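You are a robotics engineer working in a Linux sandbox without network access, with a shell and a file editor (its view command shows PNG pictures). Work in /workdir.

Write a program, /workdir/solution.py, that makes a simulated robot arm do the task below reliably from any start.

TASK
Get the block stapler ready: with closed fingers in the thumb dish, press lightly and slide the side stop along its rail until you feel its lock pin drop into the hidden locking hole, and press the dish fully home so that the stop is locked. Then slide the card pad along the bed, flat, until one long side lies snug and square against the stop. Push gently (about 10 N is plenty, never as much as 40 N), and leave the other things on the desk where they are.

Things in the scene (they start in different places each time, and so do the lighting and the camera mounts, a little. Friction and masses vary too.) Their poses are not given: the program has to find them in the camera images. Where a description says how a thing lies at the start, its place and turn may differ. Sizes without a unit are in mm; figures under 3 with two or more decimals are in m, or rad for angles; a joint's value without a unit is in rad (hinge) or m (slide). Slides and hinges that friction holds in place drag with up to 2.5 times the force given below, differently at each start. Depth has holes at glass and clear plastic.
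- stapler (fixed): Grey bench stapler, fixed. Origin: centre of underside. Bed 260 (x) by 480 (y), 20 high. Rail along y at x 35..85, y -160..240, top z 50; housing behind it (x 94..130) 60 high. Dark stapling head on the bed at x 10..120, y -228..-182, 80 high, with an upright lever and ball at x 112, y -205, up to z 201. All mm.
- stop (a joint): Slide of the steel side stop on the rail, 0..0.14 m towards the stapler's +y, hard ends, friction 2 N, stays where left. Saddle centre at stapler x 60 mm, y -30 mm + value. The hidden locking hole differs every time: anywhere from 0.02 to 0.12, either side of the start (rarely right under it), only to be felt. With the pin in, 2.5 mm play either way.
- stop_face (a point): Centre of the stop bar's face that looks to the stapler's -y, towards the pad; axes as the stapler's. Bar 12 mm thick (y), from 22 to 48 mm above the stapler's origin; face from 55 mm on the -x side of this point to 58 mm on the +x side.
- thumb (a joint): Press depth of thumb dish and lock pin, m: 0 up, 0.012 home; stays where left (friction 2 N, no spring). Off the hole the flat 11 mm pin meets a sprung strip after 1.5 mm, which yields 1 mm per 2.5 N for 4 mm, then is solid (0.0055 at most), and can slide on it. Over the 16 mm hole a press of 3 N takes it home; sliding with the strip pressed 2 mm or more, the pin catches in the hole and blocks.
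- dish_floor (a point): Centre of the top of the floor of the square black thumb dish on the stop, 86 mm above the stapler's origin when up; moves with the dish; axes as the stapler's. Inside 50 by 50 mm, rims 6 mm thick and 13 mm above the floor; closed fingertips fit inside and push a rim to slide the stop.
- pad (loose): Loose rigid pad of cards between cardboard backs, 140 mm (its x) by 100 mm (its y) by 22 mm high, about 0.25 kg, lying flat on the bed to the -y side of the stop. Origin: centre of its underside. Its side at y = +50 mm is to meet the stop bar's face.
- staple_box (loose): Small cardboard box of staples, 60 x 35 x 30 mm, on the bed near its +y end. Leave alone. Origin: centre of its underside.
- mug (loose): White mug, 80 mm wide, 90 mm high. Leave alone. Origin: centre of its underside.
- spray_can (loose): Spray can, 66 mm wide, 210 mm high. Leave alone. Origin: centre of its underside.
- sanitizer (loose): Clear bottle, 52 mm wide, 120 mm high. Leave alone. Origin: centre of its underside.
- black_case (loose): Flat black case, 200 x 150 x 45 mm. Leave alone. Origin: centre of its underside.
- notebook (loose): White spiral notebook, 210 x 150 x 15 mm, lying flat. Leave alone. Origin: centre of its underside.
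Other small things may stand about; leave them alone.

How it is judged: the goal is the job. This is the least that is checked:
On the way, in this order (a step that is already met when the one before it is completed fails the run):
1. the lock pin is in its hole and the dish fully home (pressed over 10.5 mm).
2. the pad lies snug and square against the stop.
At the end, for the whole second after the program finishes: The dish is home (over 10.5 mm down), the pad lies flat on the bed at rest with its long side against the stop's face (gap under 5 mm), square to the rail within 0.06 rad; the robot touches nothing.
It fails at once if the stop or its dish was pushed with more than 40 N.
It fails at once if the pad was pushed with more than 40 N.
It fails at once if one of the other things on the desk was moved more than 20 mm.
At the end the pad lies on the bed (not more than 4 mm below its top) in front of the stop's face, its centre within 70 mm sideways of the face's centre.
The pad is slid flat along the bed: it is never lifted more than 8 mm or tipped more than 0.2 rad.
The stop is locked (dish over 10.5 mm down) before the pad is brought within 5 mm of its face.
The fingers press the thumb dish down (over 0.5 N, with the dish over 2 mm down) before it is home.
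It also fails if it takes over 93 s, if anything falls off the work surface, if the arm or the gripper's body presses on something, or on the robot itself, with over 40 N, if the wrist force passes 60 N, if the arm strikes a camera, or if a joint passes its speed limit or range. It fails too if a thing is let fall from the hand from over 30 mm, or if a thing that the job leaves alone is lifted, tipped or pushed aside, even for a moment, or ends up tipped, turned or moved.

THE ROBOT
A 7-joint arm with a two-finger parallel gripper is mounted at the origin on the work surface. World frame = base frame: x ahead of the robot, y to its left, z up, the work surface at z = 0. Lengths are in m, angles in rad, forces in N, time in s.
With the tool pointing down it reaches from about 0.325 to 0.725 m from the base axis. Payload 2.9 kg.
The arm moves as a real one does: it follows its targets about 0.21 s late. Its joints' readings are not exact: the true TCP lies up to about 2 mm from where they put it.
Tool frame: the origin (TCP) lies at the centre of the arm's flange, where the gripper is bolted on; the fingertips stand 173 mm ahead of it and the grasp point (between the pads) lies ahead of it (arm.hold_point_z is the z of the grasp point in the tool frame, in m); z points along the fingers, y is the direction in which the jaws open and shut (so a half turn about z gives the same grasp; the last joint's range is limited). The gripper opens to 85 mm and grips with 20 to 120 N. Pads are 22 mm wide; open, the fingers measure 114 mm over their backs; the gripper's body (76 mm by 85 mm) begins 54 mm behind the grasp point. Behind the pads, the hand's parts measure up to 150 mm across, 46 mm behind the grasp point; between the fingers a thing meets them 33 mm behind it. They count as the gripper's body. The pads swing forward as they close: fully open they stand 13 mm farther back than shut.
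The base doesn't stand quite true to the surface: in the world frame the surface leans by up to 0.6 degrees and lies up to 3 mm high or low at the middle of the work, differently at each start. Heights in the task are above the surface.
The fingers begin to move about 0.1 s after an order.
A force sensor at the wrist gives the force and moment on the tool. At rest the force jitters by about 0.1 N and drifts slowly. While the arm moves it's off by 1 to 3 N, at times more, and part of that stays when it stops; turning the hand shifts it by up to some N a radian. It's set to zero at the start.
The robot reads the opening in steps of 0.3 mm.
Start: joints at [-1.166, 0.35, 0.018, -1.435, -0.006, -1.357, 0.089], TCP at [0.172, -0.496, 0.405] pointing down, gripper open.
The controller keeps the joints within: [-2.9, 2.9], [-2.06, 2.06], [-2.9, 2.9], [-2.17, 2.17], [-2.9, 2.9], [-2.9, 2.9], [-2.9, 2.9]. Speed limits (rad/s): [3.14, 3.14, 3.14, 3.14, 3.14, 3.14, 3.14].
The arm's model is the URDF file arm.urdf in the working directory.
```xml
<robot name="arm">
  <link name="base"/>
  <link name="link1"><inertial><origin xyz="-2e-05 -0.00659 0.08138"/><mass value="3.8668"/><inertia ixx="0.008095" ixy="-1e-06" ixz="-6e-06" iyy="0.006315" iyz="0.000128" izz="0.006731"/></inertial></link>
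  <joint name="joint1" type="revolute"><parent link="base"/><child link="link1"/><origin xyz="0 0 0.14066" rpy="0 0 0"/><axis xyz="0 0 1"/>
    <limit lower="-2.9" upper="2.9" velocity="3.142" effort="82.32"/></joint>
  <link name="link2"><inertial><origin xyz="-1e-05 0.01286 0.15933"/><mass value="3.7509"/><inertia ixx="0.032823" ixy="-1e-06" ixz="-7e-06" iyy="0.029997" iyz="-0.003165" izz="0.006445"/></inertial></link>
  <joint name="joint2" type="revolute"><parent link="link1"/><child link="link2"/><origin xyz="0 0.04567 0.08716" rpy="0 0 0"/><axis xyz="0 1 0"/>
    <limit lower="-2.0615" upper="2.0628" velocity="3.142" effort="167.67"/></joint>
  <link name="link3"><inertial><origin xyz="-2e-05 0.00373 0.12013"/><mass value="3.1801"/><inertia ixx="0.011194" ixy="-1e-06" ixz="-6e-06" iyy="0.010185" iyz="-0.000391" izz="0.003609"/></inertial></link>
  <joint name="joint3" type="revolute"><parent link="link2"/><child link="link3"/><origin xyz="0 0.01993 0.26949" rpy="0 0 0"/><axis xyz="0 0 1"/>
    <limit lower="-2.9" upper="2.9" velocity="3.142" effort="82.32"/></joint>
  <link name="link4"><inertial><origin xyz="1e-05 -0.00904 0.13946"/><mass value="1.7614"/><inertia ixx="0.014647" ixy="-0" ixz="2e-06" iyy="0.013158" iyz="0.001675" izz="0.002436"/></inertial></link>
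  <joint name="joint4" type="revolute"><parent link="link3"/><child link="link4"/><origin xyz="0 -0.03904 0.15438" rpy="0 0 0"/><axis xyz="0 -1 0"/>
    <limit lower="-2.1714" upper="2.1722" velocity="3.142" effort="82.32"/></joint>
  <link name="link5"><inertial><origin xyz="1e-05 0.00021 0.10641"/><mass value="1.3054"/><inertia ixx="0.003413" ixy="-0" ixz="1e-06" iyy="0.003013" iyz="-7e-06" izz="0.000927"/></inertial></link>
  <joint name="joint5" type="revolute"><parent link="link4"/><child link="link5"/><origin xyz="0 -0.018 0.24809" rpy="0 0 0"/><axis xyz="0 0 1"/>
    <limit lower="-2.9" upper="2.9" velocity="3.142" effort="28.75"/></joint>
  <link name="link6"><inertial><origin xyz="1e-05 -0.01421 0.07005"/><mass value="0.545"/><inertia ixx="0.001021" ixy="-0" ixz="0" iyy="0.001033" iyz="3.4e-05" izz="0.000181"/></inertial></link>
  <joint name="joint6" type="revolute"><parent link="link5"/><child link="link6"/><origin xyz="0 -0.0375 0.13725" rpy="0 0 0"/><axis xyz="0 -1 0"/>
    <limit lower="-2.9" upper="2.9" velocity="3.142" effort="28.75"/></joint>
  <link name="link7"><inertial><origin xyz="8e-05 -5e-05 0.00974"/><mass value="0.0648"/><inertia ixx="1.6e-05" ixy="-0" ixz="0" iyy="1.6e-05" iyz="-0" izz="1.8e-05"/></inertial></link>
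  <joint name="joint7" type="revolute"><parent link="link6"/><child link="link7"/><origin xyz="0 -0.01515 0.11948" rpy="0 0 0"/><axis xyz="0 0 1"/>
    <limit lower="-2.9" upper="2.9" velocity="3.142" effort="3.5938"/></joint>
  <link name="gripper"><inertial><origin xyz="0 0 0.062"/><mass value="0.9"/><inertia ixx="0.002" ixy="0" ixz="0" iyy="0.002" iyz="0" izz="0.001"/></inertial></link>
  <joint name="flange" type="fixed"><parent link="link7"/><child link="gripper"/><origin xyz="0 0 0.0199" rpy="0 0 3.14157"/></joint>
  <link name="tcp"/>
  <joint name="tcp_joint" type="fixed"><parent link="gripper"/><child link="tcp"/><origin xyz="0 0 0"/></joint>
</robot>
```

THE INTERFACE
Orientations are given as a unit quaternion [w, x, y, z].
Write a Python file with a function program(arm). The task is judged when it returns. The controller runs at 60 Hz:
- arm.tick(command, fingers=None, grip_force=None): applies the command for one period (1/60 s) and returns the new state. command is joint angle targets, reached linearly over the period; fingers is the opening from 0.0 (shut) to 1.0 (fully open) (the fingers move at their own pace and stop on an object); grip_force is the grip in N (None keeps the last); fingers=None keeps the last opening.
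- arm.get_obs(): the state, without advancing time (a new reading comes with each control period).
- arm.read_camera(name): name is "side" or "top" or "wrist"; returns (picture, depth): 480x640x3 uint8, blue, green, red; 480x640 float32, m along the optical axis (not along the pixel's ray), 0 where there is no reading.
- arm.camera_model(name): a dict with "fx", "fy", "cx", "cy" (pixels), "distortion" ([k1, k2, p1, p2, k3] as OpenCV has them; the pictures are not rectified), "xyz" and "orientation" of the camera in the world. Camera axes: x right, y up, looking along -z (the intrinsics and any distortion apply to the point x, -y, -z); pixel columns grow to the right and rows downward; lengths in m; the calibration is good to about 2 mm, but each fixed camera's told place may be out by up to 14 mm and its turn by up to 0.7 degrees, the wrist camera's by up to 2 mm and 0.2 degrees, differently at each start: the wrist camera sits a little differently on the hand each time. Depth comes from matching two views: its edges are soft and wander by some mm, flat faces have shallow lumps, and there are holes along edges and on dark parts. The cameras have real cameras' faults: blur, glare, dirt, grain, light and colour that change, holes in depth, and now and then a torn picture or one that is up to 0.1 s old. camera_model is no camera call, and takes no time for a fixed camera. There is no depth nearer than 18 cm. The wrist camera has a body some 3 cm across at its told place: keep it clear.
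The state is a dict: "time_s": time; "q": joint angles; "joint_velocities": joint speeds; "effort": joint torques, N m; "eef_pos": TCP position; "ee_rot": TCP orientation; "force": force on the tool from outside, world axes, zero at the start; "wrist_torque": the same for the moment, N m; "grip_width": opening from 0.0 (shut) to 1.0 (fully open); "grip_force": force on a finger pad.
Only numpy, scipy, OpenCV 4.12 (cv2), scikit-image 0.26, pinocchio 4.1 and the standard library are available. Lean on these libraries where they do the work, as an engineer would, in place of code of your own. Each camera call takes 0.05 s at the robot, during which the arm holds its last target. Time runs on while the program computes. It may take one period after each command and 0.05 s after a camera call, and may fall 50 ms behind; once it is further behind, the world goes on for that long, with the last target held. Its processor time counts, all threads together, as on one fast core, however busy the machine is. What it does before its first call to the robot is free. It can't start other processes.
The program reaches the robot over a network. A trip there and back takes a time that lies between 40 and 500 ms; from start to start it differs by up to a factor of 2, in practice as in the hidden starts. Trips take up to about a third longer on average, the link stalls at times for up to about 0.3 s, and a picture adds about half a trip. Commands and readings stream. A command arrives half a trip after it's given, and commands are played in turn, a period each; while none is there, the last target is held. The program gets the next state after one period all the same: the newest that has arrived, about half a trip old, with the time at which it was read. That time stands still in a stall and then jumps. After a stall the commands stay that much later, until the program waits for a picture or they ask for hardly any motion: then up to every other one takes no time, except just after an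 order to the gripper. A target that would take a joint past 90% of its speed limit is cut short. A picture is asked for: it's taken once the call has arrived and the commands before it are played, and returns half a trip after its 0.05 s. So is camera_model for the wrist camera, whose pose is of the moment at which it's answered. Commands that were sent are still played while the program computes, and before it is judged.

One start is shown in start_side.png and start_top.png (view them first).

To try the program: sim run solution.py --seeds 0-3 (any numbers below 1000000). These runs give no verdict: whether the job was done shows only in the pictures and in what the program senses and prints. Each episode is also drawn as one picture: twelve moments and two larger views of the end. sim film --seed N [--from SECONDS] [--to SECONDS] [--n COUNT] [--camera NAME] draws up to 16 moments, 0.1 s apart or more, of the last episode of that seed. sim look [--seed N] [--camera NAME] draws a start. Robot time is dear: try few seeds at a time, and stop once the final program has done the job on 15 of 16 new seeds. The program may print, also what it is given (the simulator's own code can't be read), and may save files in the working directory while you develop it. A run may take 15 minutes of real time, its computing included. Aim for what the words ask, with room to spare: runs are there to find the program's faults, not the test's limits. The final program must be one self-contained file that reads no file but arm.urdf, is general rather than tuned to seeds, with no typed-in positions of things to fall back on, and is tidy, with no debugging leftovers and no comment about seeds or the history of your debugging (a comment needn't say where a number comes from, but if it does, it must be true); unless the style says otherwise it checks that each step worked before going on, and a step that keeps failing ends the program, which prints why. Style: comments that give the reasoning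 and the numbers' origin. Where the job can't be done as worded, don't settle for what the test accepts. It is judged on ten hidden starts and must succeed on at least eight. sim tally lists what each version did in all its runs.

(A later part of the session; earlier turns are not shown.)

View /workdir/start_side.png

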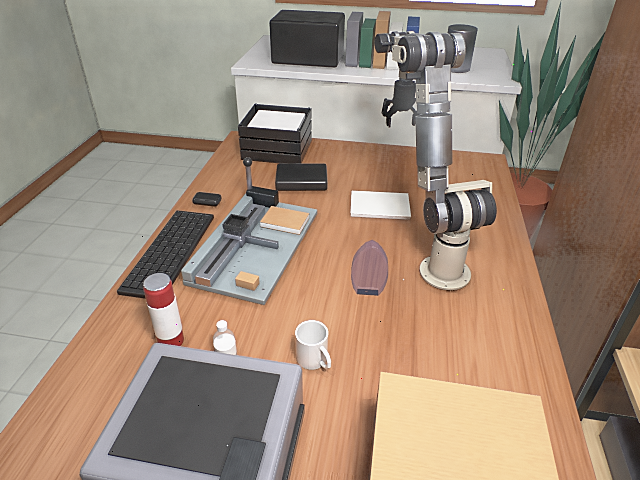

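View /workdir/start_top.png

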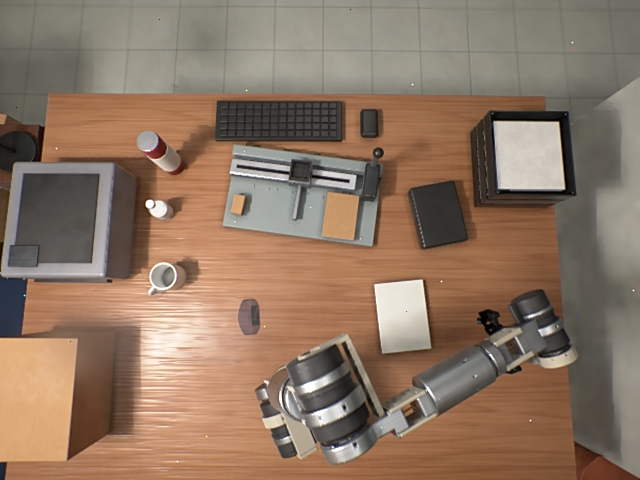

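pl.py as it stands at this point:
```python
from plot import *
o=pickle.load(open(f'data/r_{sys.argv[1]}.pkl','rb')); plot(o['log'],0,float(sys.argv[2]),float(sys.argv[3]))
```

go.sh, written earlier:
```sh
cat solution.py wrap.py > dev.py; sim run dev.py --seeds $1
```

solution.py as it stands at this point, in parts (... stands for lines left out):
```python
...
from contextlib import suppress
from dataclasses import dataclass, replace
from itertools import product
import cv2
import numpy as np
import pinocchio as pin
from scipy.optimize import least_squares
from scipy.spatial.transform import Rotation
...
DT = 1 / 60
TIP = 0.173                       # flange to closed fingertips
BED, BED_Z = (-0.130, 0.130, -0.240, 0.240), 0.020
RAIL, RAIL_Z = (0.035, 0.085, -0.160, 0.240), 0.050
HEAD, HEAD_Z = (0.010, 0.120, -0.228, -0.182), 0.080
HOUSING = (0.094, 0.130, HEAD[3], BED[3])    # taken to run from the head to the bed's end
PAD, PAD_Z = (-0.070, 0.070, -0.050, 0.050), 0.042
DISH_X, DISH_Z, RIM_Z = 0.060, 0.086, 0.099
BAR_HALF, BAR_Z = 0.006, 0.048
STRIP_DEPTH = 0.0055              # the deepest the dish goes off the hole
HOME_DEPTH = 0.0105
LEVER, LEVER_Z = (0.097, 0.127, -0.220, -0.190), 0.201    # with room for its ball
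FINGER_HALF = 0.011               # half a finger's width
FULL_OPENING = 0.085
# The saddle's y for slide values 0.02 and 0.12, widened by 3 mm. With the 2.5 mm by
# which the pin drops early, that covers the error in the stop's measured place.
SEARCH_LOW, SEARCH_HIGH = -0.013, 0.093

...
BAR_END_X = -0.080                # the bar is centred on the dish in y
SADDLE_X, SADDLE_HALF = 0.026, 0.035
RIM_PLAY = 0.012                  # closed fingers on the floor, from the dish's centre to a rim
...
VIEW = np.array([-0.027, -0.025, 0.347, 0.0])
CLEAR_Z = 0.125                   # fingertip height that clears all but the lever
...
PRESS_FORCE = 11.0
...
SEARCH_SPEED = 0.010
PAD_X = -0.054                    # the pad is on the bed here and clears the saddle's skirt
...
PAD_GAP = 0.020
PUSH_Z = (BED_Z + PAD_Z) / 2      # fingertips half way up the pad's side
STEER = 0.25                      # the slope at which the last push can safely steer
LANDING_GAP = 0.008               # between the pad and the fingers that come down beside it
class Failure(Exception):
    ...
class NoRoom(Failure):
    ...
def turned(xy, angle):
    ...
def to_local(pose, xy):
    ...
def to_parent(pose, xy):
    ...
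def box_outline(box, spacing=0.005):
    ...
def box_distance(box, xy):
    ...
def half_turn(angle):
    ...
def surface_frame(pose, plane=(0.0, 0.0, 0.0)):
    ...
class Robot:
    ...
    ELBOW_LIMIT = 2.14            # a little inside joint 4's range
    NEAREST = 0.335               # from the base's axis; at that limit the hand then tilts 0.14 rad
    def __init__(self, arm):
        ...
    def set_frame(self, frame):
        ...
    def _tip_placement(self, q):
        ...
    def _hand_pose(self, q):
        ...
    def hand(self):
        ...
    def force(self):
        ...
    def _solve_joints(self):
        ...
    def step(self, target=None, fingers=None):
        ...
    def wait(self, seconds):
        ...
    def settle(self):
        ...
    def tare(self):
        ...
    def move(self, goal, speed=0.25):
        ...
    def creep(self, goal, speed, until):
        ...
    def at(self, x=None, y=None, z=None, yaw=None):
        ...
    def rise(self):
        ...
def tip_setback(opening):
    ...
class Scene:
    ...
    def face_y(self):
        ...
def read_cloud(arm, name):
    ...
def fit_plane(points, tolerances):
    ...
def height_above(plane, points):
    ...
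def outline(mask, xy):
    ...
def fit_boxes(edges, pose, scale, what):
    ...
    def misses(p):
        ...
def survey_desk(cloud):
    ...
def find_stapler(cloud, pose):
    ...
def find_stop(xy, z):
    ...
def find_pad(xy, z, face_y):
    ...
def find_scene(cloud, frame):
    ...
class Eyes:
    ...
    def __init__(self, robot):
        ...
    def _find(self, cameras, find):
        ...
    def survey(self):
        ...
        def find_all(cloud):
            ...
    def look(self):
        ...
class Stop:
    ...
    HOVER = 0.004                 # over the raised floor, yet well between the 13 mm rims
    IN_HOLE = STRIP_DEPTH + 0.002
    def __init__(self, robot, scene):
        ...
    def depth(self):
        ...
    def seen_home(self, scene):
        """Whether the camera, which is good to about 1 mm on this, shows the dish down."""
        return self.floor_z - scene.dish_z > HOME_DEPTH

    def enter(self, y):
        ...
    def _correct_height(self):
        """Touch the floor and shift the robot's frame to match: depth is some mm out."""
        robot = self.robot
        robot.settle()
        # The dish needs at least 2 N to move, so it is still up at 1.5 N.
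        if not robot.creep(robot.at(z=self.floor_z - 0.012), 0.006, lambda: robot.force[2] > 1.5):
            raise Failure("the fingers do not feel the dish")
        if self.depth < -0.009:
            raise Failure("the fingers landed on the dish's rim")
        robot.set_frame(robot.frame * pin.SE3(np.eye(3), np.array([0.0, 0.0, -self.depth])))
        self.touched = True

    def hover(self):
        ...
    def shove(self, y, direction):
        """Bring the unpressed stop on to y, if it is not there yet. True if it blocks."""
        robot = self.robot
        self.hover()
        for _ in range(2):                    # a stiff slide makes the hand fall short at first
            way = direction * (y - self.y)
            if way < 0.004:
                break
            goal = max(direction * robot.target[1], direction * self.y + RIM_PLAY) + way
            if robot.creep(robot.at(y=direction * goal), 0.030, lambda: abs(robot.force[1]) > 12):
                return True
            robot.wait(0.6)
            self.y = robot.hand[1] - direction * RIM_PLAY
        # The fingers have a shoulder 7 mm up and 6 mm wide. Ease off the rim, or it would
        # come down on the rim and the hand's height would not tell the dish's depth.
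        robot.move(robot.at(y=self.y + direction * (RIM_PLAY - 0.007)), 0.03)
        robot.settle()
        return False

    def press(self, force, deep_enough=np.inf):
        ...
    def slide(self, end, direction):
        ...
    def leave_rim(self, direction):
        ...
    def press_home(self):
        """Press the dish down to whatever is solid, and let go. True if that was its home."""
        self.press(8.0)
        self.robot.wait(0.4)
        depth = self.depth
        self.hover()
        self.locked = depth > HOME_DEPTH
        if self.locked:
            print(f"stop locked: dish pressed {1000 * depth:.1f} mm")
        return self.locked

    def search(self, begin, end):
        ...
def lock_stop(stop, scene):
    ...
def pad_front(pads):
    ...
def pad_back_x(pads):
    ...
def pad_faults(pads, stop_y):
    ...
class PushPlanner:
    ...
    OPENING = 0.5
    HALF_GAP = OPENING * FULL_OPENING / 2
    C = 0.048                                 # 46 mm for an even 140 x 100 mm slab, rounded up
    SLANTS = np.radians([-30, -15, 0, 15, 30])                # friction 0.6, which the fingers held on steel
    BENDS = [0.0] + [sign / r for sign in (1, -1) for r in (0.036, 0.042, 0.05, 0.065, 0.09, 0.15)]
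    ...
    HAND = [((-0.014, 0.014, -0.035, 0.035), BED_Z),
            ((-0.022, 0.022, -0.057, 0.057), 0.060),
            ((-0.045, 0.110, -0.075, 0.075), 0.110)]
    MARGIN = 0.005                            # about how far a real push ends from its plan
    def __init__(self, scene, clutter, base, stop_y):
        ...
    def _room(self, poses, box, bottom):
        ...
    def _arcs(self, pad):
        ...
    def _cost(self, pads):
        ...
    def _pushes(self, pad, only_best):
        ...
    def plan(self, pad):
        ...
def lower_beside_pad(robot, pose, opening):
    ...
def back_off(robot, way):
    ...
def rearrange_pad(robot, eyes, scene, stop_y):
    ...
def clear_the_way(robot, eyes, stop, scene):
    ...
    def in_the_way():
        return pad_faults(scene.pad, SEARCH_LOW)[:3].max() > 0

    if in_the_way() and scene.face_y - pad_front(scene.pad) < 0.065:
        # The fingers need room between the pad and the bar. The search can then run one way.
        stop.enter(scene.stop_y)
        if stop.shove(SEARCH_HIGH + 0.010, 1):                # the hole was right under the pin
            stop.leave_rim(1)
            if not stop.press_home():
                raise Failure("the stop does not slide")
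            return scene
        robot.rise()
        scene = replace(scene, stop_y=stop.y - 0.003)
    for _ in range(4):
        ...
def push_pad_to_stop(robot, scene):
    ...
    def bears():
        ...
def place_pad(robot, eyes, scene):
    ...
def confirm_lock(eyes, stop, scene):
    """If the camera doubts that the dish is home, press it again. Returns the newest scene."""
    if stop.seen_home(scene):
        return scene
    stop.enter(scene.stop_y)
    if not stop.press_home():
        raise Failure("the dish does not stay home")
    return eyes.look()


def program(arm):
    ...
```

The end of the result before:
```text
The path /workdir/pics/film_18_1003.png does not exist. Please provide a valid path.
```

```bash
cd /workdir; python - <<'E'
s=open('solution.py').read()
def rep(a,b):
    global s
    assert s.count(a)==1,a
    s=s.replace(a,b)
def between(a,b,new):
    global s
    i=s.index(a); j=s.index(b,i) if b else len(s)
    s=s[:i]+new+s[j:]
between('        # The dish needs at least 2 N to move','        self.touched = True','''        depths = []

        def touching():
            """The dish needs 2 N to move, so it is still up at 1.5 N. Noise does not last 0.1 s."""
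            if robot.force[2] < 1.5:
                depths.clear()
            elif robot.fresh:
                depths.append(self.depth)
            return len(depths) > 6

        if not robot.creep(robot.at(z=self.floor_z - 0.012), 0.005, touching):
            raise Failure("the fingers do not feel the dish")
        if depths[0] < -0.009:
            raise Failure("the fingers landed on the dish's rim")
        robot.set_frame(robot.frame * pin.SE3(np.eye(3), np.array([0.0, 0.0, -depths[0]])))
''')
rep('return self.floor_z - scene.dish_z > HOME_DEPTH','return self.floor_z - scene.dish_z > HOME_DEPTH - 0.001')
rep('''    if not stop.press_home():
        raise Failure("the dish does not stay home")
    return eyes.look()
''','''    stop.press_home()
    scene = eyes.look()
    if not (stop.locked and stop.seen_home(scene)):
        raise Failure("the dish does not stay home")
    return scene
''')
open('solution.py','w').write(s)
E
sim run solution.py --seeds 2000-2007
```

```text
seed 2000: ran (54.53 s, 0.64 s of it while the program computed)
  peaks (forces smoothed over 0.04 s; joint_speed as a share of its limit): {'wrist_N': 22.89, 'joint_speed': 0.57}
  printed:
    stop locked: dish pressed 12.1 mm
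    pad: gap -1.6 mm, skew -0.007 rad
    done: the stop is locked and the pad lies against it
seed 2001: ran (54.08 s, 0.72 s of it while the program computed)
  peaks (forces smoothed over 0.04 s; joint_speed as a share of its limit): {'wrist_N': 18.68, 'joint_speed': 0.56}
  printed:
    stop locked: dish pressed 12.1 mm
    pad: gap -1.3 mm, skew 0.006 rad
    done: the stop is locked and the pad lies against it
seed 2002: ran (34.65 s, 0.72 s of it while the program computed)
  peaks (forces smoothed over 0.04 s; joint_speed as a share of its limit): {'wrist_N': 12.39, 'joint_speed': 0.57}
  printed:
    stop locked: dish pressed 12.1 mm
    pad: gap -1.2 mm, skew -0.007 rad
    done: the stop is locked and the pad lies against it
seed 2003: ran (39.89 s, 0.65 s of it while the program computed)
  peaks (forces smoothed over 0.04 s; joint_speed as a share of its limit): {'wrist_N': 14.97, 'joint_speed': 0.57}
  printed:
    stop locked: dish pressed 11.9 mm
    pad: gap -1.8 mm, skew -0.015 rad
    done: the stop is locked and the pad lies against it
seed 2004: ran (56.49 s, 0.65 s of it while the program computed)
  peaks (forces smoothed over 0.04 s; joint_speed as a share of its limit): {'wrist_N': 21.88, 'joint_speed': 0.56}
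  printed:
    stop locked: dish pressed 12.1 mm
    pad: gap -1.5 mm, skew -0.000 rad
    done: the stop is locked and the pad lies against it
seed 2005: ran (38.97 s, 0.63 s of it while the program computed)
  peaks (forces smoothed over 0.04 s; joint_speed as a share of its limit): {'wrist_N': 16.54, 'joint_speed': 0.57}
  printed:
    stop locked: dish pressed 12.1 mm
    pad: gap -2.2 mm, skew 0.001 rad
    done: the stop is locked and the pad lies against it
seed 2006: ran (56.25 s, 1.59 s of it while the program computed)
  peaks (forces smoothed over 0.04 s; joint_speed as a share of its limit): {'wrist_N': 14.94, 'joint_speed': 0.61}
  printed:
    pad moved: skew -0.99 rad
    pad moved: skew 0.03 rad
    stop locked: dish pressed 12.1 mm
    pad: gap -1.7 mm, skew 0.013 rad
    done: the stop is locked and the pad lies against it
seed 2007: ran (55.23 s, 1.68 s of it while the program computed)
  peaks (forces smoothed over 0.04 s; joint_speed as a share of its limit): {'wrist_N': 18.79, 'joint_speed': 0.61}
  printed:
    stop locked: dish pressed 10.6 mm
    pad moved: skew 0.86 rad
    pad moved: skew 0.12 rad
    pad: gap -2.1 mm, skew -0.008 rad
    done: the stop is locked and the pad lies against it
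seed 2000 drawn, picture: /workdir/pics/film_33_2000.png
seed 2001 drawn, picture: /workdir/pics/film_33_2001.png
seed 2002 drawn, picture: /workdir/pics/film_33_2002.png
seed 2003 drawn, picture: /workdir/pics/film_33_2003.png
seed 2004 drawn, picture: /workdir/pics/film_33_2004.png
seed 2005 drawn, picture: /workdir/pics/film_33_2005.png
seed 2006 drawn, picture: /workdir/pics/film_33_2006.png
seed 2007 drawn, picture: /workdir/pics/film_33_2007.png
8 run
```

```bash
cd /workdir; sh go.sh 2007 | tee o.txt; python pl.py $(grep key o.txt | awk '{print $2}') 4 17
```

View /workdir/m.png

View /workdir/pics/film_33_2007.png

```text
seed 2007: ran (55.3 s, 1.73 s of it while the program computed)
  peaks (forces smoothed over 0.04 s; joint_speed as a share of its limit): {'wrist_N': 18.79, 'joint_speed': 0.61}
  printed:
      [t=3.5 stop 41.1 dish 85.7 pad [-0.053 -0.114  1.31 ] front 3] [ 0.477  0.014 -0.001]
    stop locked: dish pressed 10.6 mm
      [t=18.0 stop 64.7 dish 74.1 pad [-0.053 -0.114  1.313] front 3] 
      plan 19 [-0.015 -0.032  1.313] [-0.02  -0.124  0.851] -> [-0.085 -0.174  0.851]
      [t=28.7 stop 64.7 dish 74.0 pad [-0.086 -0.176  0.86 ] front -55] 
    pad moved: skew 0.86 rad
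      plan 21 [-0.144 -0.244  0.86 ] [-0.141 -0.145  0.111] -> [-0.061 -0.136  0.111]
      [t=39.2 stop 65.0 dish 73.7 pad [-0.059 -0.141  0.119] front -47] 
    pad moved: skew 0.12 rad
      [t=53.6 stop 64.8 dish 73.8 pad [-0.054 -0.019 -0.009] front 68] 
    pad: gap -2.1 mm, skew -0.009 rad
    done: the stop is locked and the pad lies against it
      peaks {'hover.m': 17, 'shove.c': 13, 'leave_rim.m': 19, 'leave_rim.w': 12, 'press.c': 9, 'press_home.w': 16, 'back_off.w': 12, 'back_off.m': 12}
      key 47701
seed 2007 drawn, picture: /workdir/pics/film_34_2007.png
1 run
```

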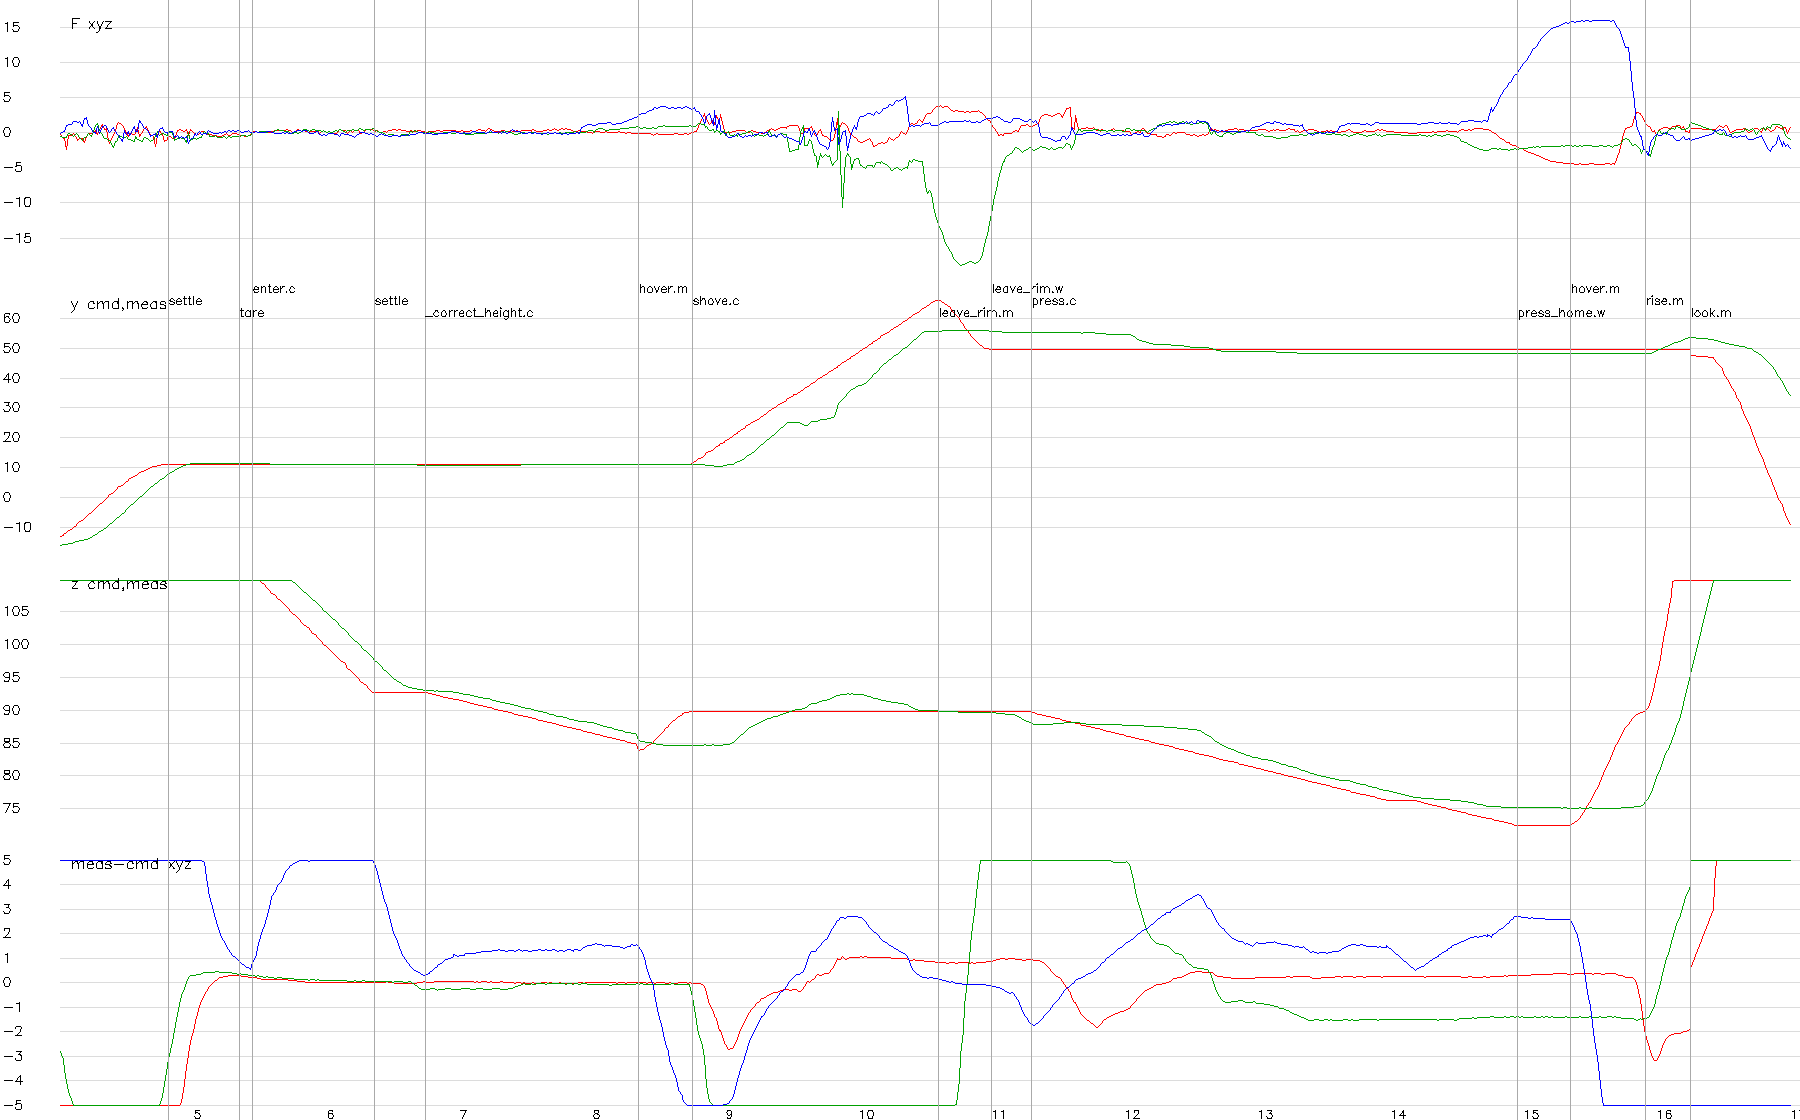

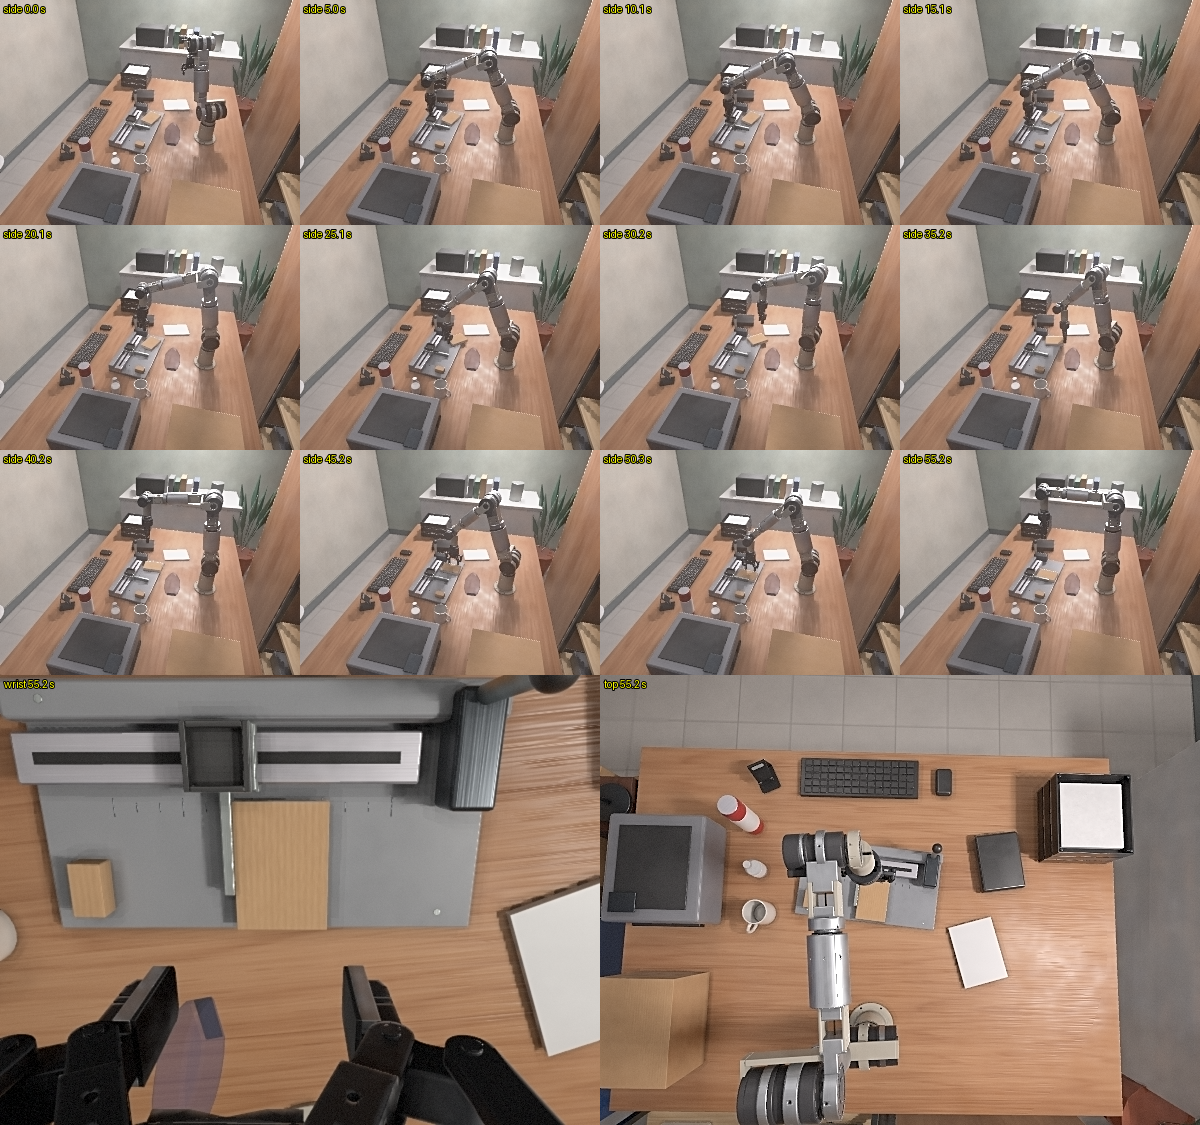

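```bash
cd /workdir; python - <<'E'
s=open('solution.py').read()
def rep(a,b):
    global s
    assert s.count(a)==1,a
    s=s.replace(a,b)
rep('''"""The dish needs 2 N to move, so it is still up at 1.5 N. Noise does not last 0.1 s."""
            if robot.force[2] < 1.5:''','''"""The dish may move with as little as 1.2 N (measured). Noise does not last 0.1 s."""
            if robot.force[2] < 0.8:''')
rep('HOME_DEPTH = 0.0105\n','HOME_DEPTH = 0.012\n')
rep('return self.floor_z - scene.dish_z > HOME_DEPTH - 0.001','return self.floor_z - scene.dish_z > HOME_DEPTH - 0.002')
rep('''        self.locked = depth > HOME_DEPTH
''','''        self.locked = depth > (STRIP_DEPTH + HOME_DEPTH) / 2  # these are its only two solid stops
''')
rep('''                break
            goal = max(''','''                break
            robot.settle()                    # a hand that is still rising rides up the rim
            goal = max(''')
rep('''                # the hole was right under the pin''','''                # the pin has caught on the way''')
rep('''"""Whether the camera, which is good to about 1 mm on this, shows the dish down."""''','''"""Whether the camera shows the dish down, allowing 2 mm for its error."""''')
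open('solution.py','w').write(s)
E
grep -n HOME_DEPTH solution.py; sim run solution.py --seeds 3000-3007 | grep -v 'drawn\|printed'
```

```text
36:HOME_DEPTH = 0.012
471:        return self.floor_z - scene.dish_z > HOME_DEPTH - 0.002
571:        self.locked = depth > (STRIP_DEPTH + HOME_DEPTH) / 2  # these are its only two solid stops
seed 3000: ran (35.19 s, 0.61 s of it while the program computed)
  peaks (forces smoothed over 0.04 s; joint_speed as a share of its limit): {'wrist_N': 14.19, 'joint_speed': 0.57}
    stop locked: dish pressed 12.2 mm
    pad: gap -1.4 mm, skew -0.010 rad
    done: the stop is locked and the pad lies against it
seed 3001: ran (75.93 s, 1.94 s of it while the program computed)
  peaks (forces smoothed over 0.04 s; joint_speed as a share of its limit): {'wrist_N': 24.38, 'joint_speed': 0.66}
    pad moved: skew 1.29 rad
    pad moved: skew 0.05 rad
    stop locked: dish pressed 12.2 mm
    pad: gap -1.2 mm, skew 0.003 rad
    done: the stop is locked and the pad lies against it
seed 3002: ran (40.16 s, 0.69 s of it while the program computed)
  peaks (forces smoothed over 0.04 s; joint_speed as a share of its limit): {'wrist_N': 20.91, 'joint_speed': 0.59}
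    stop locked: dish pressed 12.0 mm
    pad: gap -1.4 mm, skew -0.000 rad
    done: the stop is locked and the pad lies against it
seed 3003: ran (40.44 s, 0.62 s of it while the program computed)
  peaks (forces smoothed over 0.04 s; joint_speed as a share of its limit): {'wrist_N': 14.05, 'joint_speed': 0.55}
    stop locked: dish pressed 12.4 mm
    pad: gap -1.8 mm, skew -0.005 rad
    done: the stop is locked and the pad lies against it
seed 3004: ran (41.84 s, 0.75 s of it while the program computed)
  peaks (forces smoothed over 0.04 s; joint_speed as a share of its limit): {'wrist_N': 19.6, 'joint_speed': 0.58}
    stop locked: dish pressed 12.1 mm
    pad: gap -1.3 mm, skew 0.005 rad
    done: the stop is locked and the pad lies against it
seed 3005: ran (47.04 s, 0.68 s of it while the program computed)
  peaks (forces smoothed over 0.04 s; joint_speed as a share of its limit): {'wrist_N': 16.92, 'joint_speed': 0.56}
    stop locked: dish pressed 12.2 mm
    pad: gap -2.2 mm, skew -0.001 rad
    done: the stop is locked and the pad lies against it
seed 3006: ran (36.5 s, 0.68 s of it while the program computed)
  peaks (forces smoothed over 0.04 s; joint_speed as a share of its limit): {'wrist_N': 20.11, 'joint_speed': 0.56}
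    stop locked: dish pressed 12.2 mm
    pad: gap -1.8 mm, skew 0.004 rad
    done: the stop is locked and the pad lies against it
seed 3007: ran (41.94 s, 0.63 s of it while the program computed)
  peaks (forces smoothed over 0.04 s; joint_speed as a share of its limit): {'wrist_N': 14.63, 'joint_speed': 0.59}
    stop locked: dish pressed 12.2 mm
    pad: gap -2.5 mm, skew 0.003 rad
    done: the stop is locked and the pad lies against it
8 run
```

```bash
cd /workdir; for s in 104 117 122 135 181 183 190 35; do sim run solution.py --seeds $s | grep -v 'printed\|^1 run'; done; sim tally
```

```text
seed 104: ran (56.03 s, 1.57 s of it while the program computed)
  peaks (forces smoothed over 0.04 s; joint_speed as a share of its limit): {'wrist_N': 19.8, 'joint_speed': 0.66}
    stop locked: dish pressed 12.1 mm
    pad moved: skew 1.27 rad
    pad moved: skew -0.02 rad
    pad: gap -1.9 mm, skew -0.004 rad
    done: the stop is locked and the pad lies against it
seed 104 drawn, picture: /workdir/pics/film_43_104.png
seed 117: ran (76.13 s, 1.93 s of it while the program computed)
  peaks (forces smoothed over 0.04 s; joint_speed as a share of its limit): {'wrist_N': 22.57, 'joint_speed': 0.57}
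    pad moved: skew 1.04 rad
    pad moved: skew -0.02 rad
    stop locked: dish pressed 12.2 mm
    pad: gap -0.7 mm, skew -0.002 rad
    done: the stop is locked and the pad lies against it
seed 117 drawn, picture: /workdir/pics/film_44_117.png
seed 122: ran (71.88 s, 3.4 s of it while the program computed)
  peaks (forces smoothed over 0.04 s; joint_speed as a share of its limit): {'wrist_N': 15.1, 'joint_speed': 0.6}
    pad moved: skew 0.94 rad
    pad moved: skew 0.31 rad
    stop locked: dish pressed 12.2 mm
    pad: gap -1.9 mm, skew -0.003 rad
    done: the stop is locked and the pad lies against it
seed 122 drawn, picture: /workdir/pics/film_45_122.png
seed 135: ran (71.28 s, 2.08 s of it while the program computed)
  peaks (forces smoothed over 0.04 s; joint_speed as a share of its limit): {'wrist_N': 14.44, 'joint_speed': 0.56}
    pad moved: skew -1.13 rad
    pad moved: skew 0.04 rad
    stop locked: dish pressed 11.9 mm
    pad: gap -0.2 mm, skew -0.009 rad
    done: the stop is locked and the pad lies against it
seed 135 drawn, picture: /workdir/pics/film_46_135.png
seed 181: ran (75.66 s, 1.02 s of it while the program computed)
  peaks (forces smoothed over 0.04 s; joint_speed as a share of its limit): {'wrist_N': 20.6, 'joint_speed': 0.56}
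    pad moved: skew -0.15 rad
    pad moved: skew 0.01 rad
    stop locked: dish pressed 12.1 mm
    pad: gap -1.5 mm, skew -0.001 rad
    done: the stop is locked and the pad lies against it
seed 181 drawn, picture: /workdir/pics/film_47_181.png
seed 183: ran (58.66 s, 2.47 s of it while the program computed)
  peaks (forces smoothed over 0.04 s; joint_speed as a share of its limit): {'wrist_N': 18.93, 'joint_speed': 0.62}
    stop locked: dish pressed 12.2 mm
    pad moved: skew -1.05 rad
    pad moved: skew -0.03 rad
    pad: gap -1.8 mm, skew 0.000 rad
    done: the stop is locked and the pad lies against it
seed 183 drawn, picture: /workdir/pics/film_48_183.png
seed 190: ran (44.38 s, 0.72 s of it while the program computed)
  peaks (forces smoothed over 0.04 s; joint_speed as a share of its limit): {'wrist_N': 14.33, 'joint_speed': 0.57}
    stop locked: dish pressed 12.4 mm
    pad: gap -1.5 mm, skew 0.005 rad
    done: the stop is locked and the pad lies against it
seed 190 drawn, picture: /workdir/pics/film_49_190.png
seed 35: ran (32.37 s, 0.68 s of it while the program computed)
  peaks (forces smoothed over 0.04 s; joint_speed as a share of its limit): {'wrist_N': 15.82, 'joint_speed': 0.58}
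    stop locked: dish pressed 12.2 mm
    pad: gap -0.9 mm, skew -0.000 rad
    done: the stop is locked and the pad lies against it
seed 35 drawn, picture: /workdir/pics/film_50_35.png
version 1, probe1.py: 1 runs, on seeds 11; peak wrist force 1 N, highest fall 0 mm, largest shift of a thing to be left alone 0 mm
version 2, probe2.py: 1 runs, on seeds 3; peak wrist force 25 N, highest fall 0 mm, largest shift of a thing to be left alone 0 mm
version 3, probe3.py: 1 runs, on seeds 3; peak wrist force 21 N, highest fall 0 mm, largest shift of a thing to be left alone 0 mm
version 4, probe4.py: 1 runs, on seeds 41; peak wrist force 28 N, highest fall 0 mm, largest shift of a thing to be left alone 0 mm
version 5, dev.py: 2 runs, on seeds 0,11; peak wrist force 24 N, highest fall 0 mm, largest shift of a thing to be left alone 0 mm
version 6, dev.py: 4 runs, on seeds 5,31,36,40; peak wrist force 18 N, highest fall 0 mm, largest shift of a thing to be left alone 0 mm
version 7, dev.py: 3 runs, on seeds 31,189,205; peak wrist force 15 N, highest fall 0 mm, largest shift of a thing to be left alone 0 mm
version 8, dev.py: 3 runs, on seeds 3,189,205; peak wrist force 18 N, highest fall 0 mm, largest shift of a thing to be left alone 0 mm
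version 9, dev.py: 9 runs, on seeds 5,1000-1007; peak wrist force 20 N, highest fall 0 mm, largest shift of a thing to be left alone 0 mm
version 10, solution.py: 8 runs, on seeds 2000-2007; peak wrist force 23 N, highest fall 0 mm, largest shift of a thing to be left alone 0 mm
version 11, dev.py: 1 runs, on seeds 2007; peak wrist force 19 N, highest fall 0 mm, largest shift of a thing to be left alone 0 mm
version 12, solution.py as it stands: 16 runs, on seeds 35,104,117,122,135,181,183,190,3000-3007; peak wrist force 24 N, highest fall 0 mm, largest shift of a thing to be left alone 0 mm
```

```bash
cd /workdir; python -c "
import cv2,glob,numpy as np,os
I=[]
for s in [35,104,117,122,135,181,183,190]+list(range(3000,3008)):
    im=cv2.imread(max(glob.glob(f'pics/film_*_{s}.png'),key=os.path.getmtime))[675:975,20:500].copy(); cv2.putText(im,str(s),(5,290),0,.8,(0,255,0),2); I.append(im)
cv2.imwrite('m.png',np.vstack([np.hstack(I[i:i+4]) for i in range(0,16,4)]))"; grep -n -i 'seed\|debug\|pickle' solution.py; wc -l solution.py
```

View /workdir/m.png

```text
872 solution.py
```

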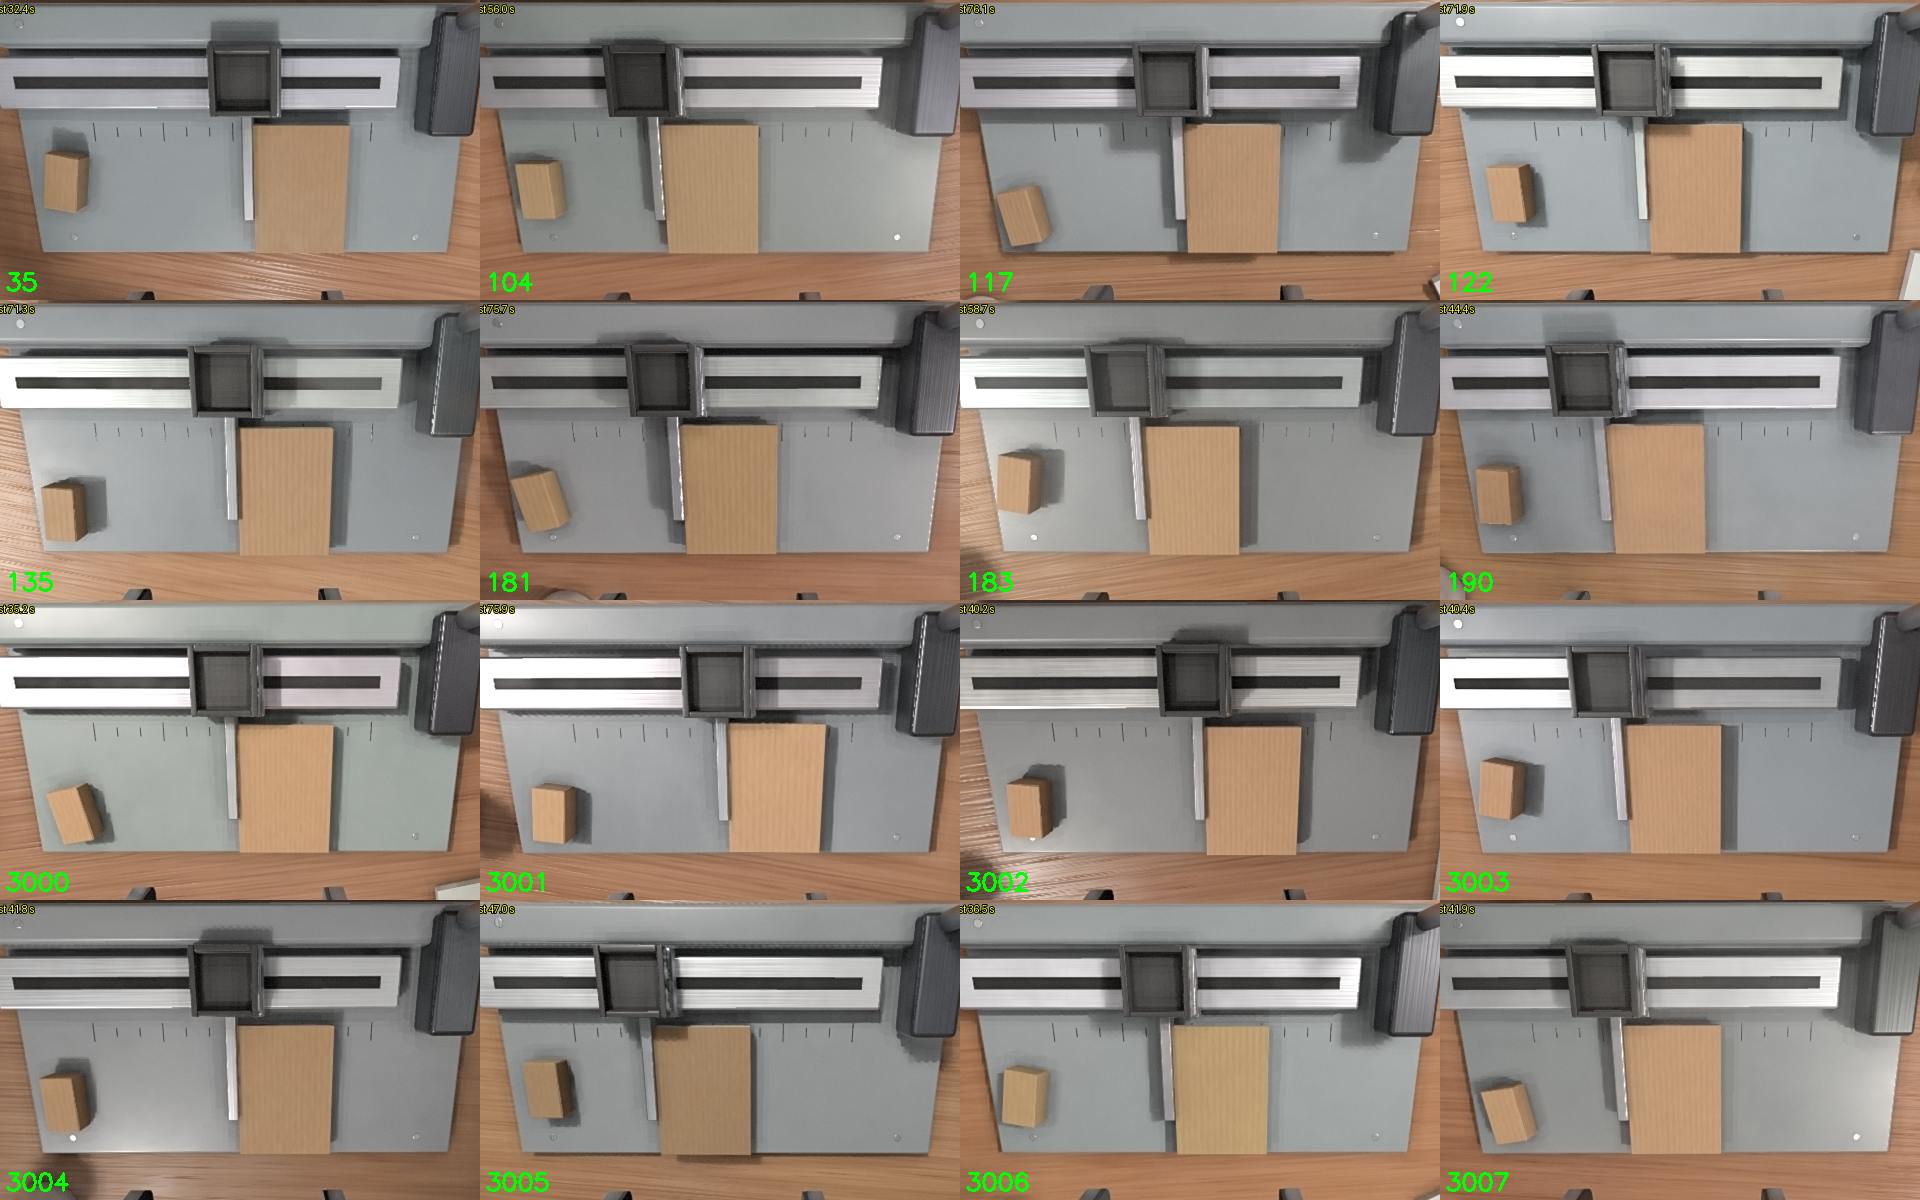

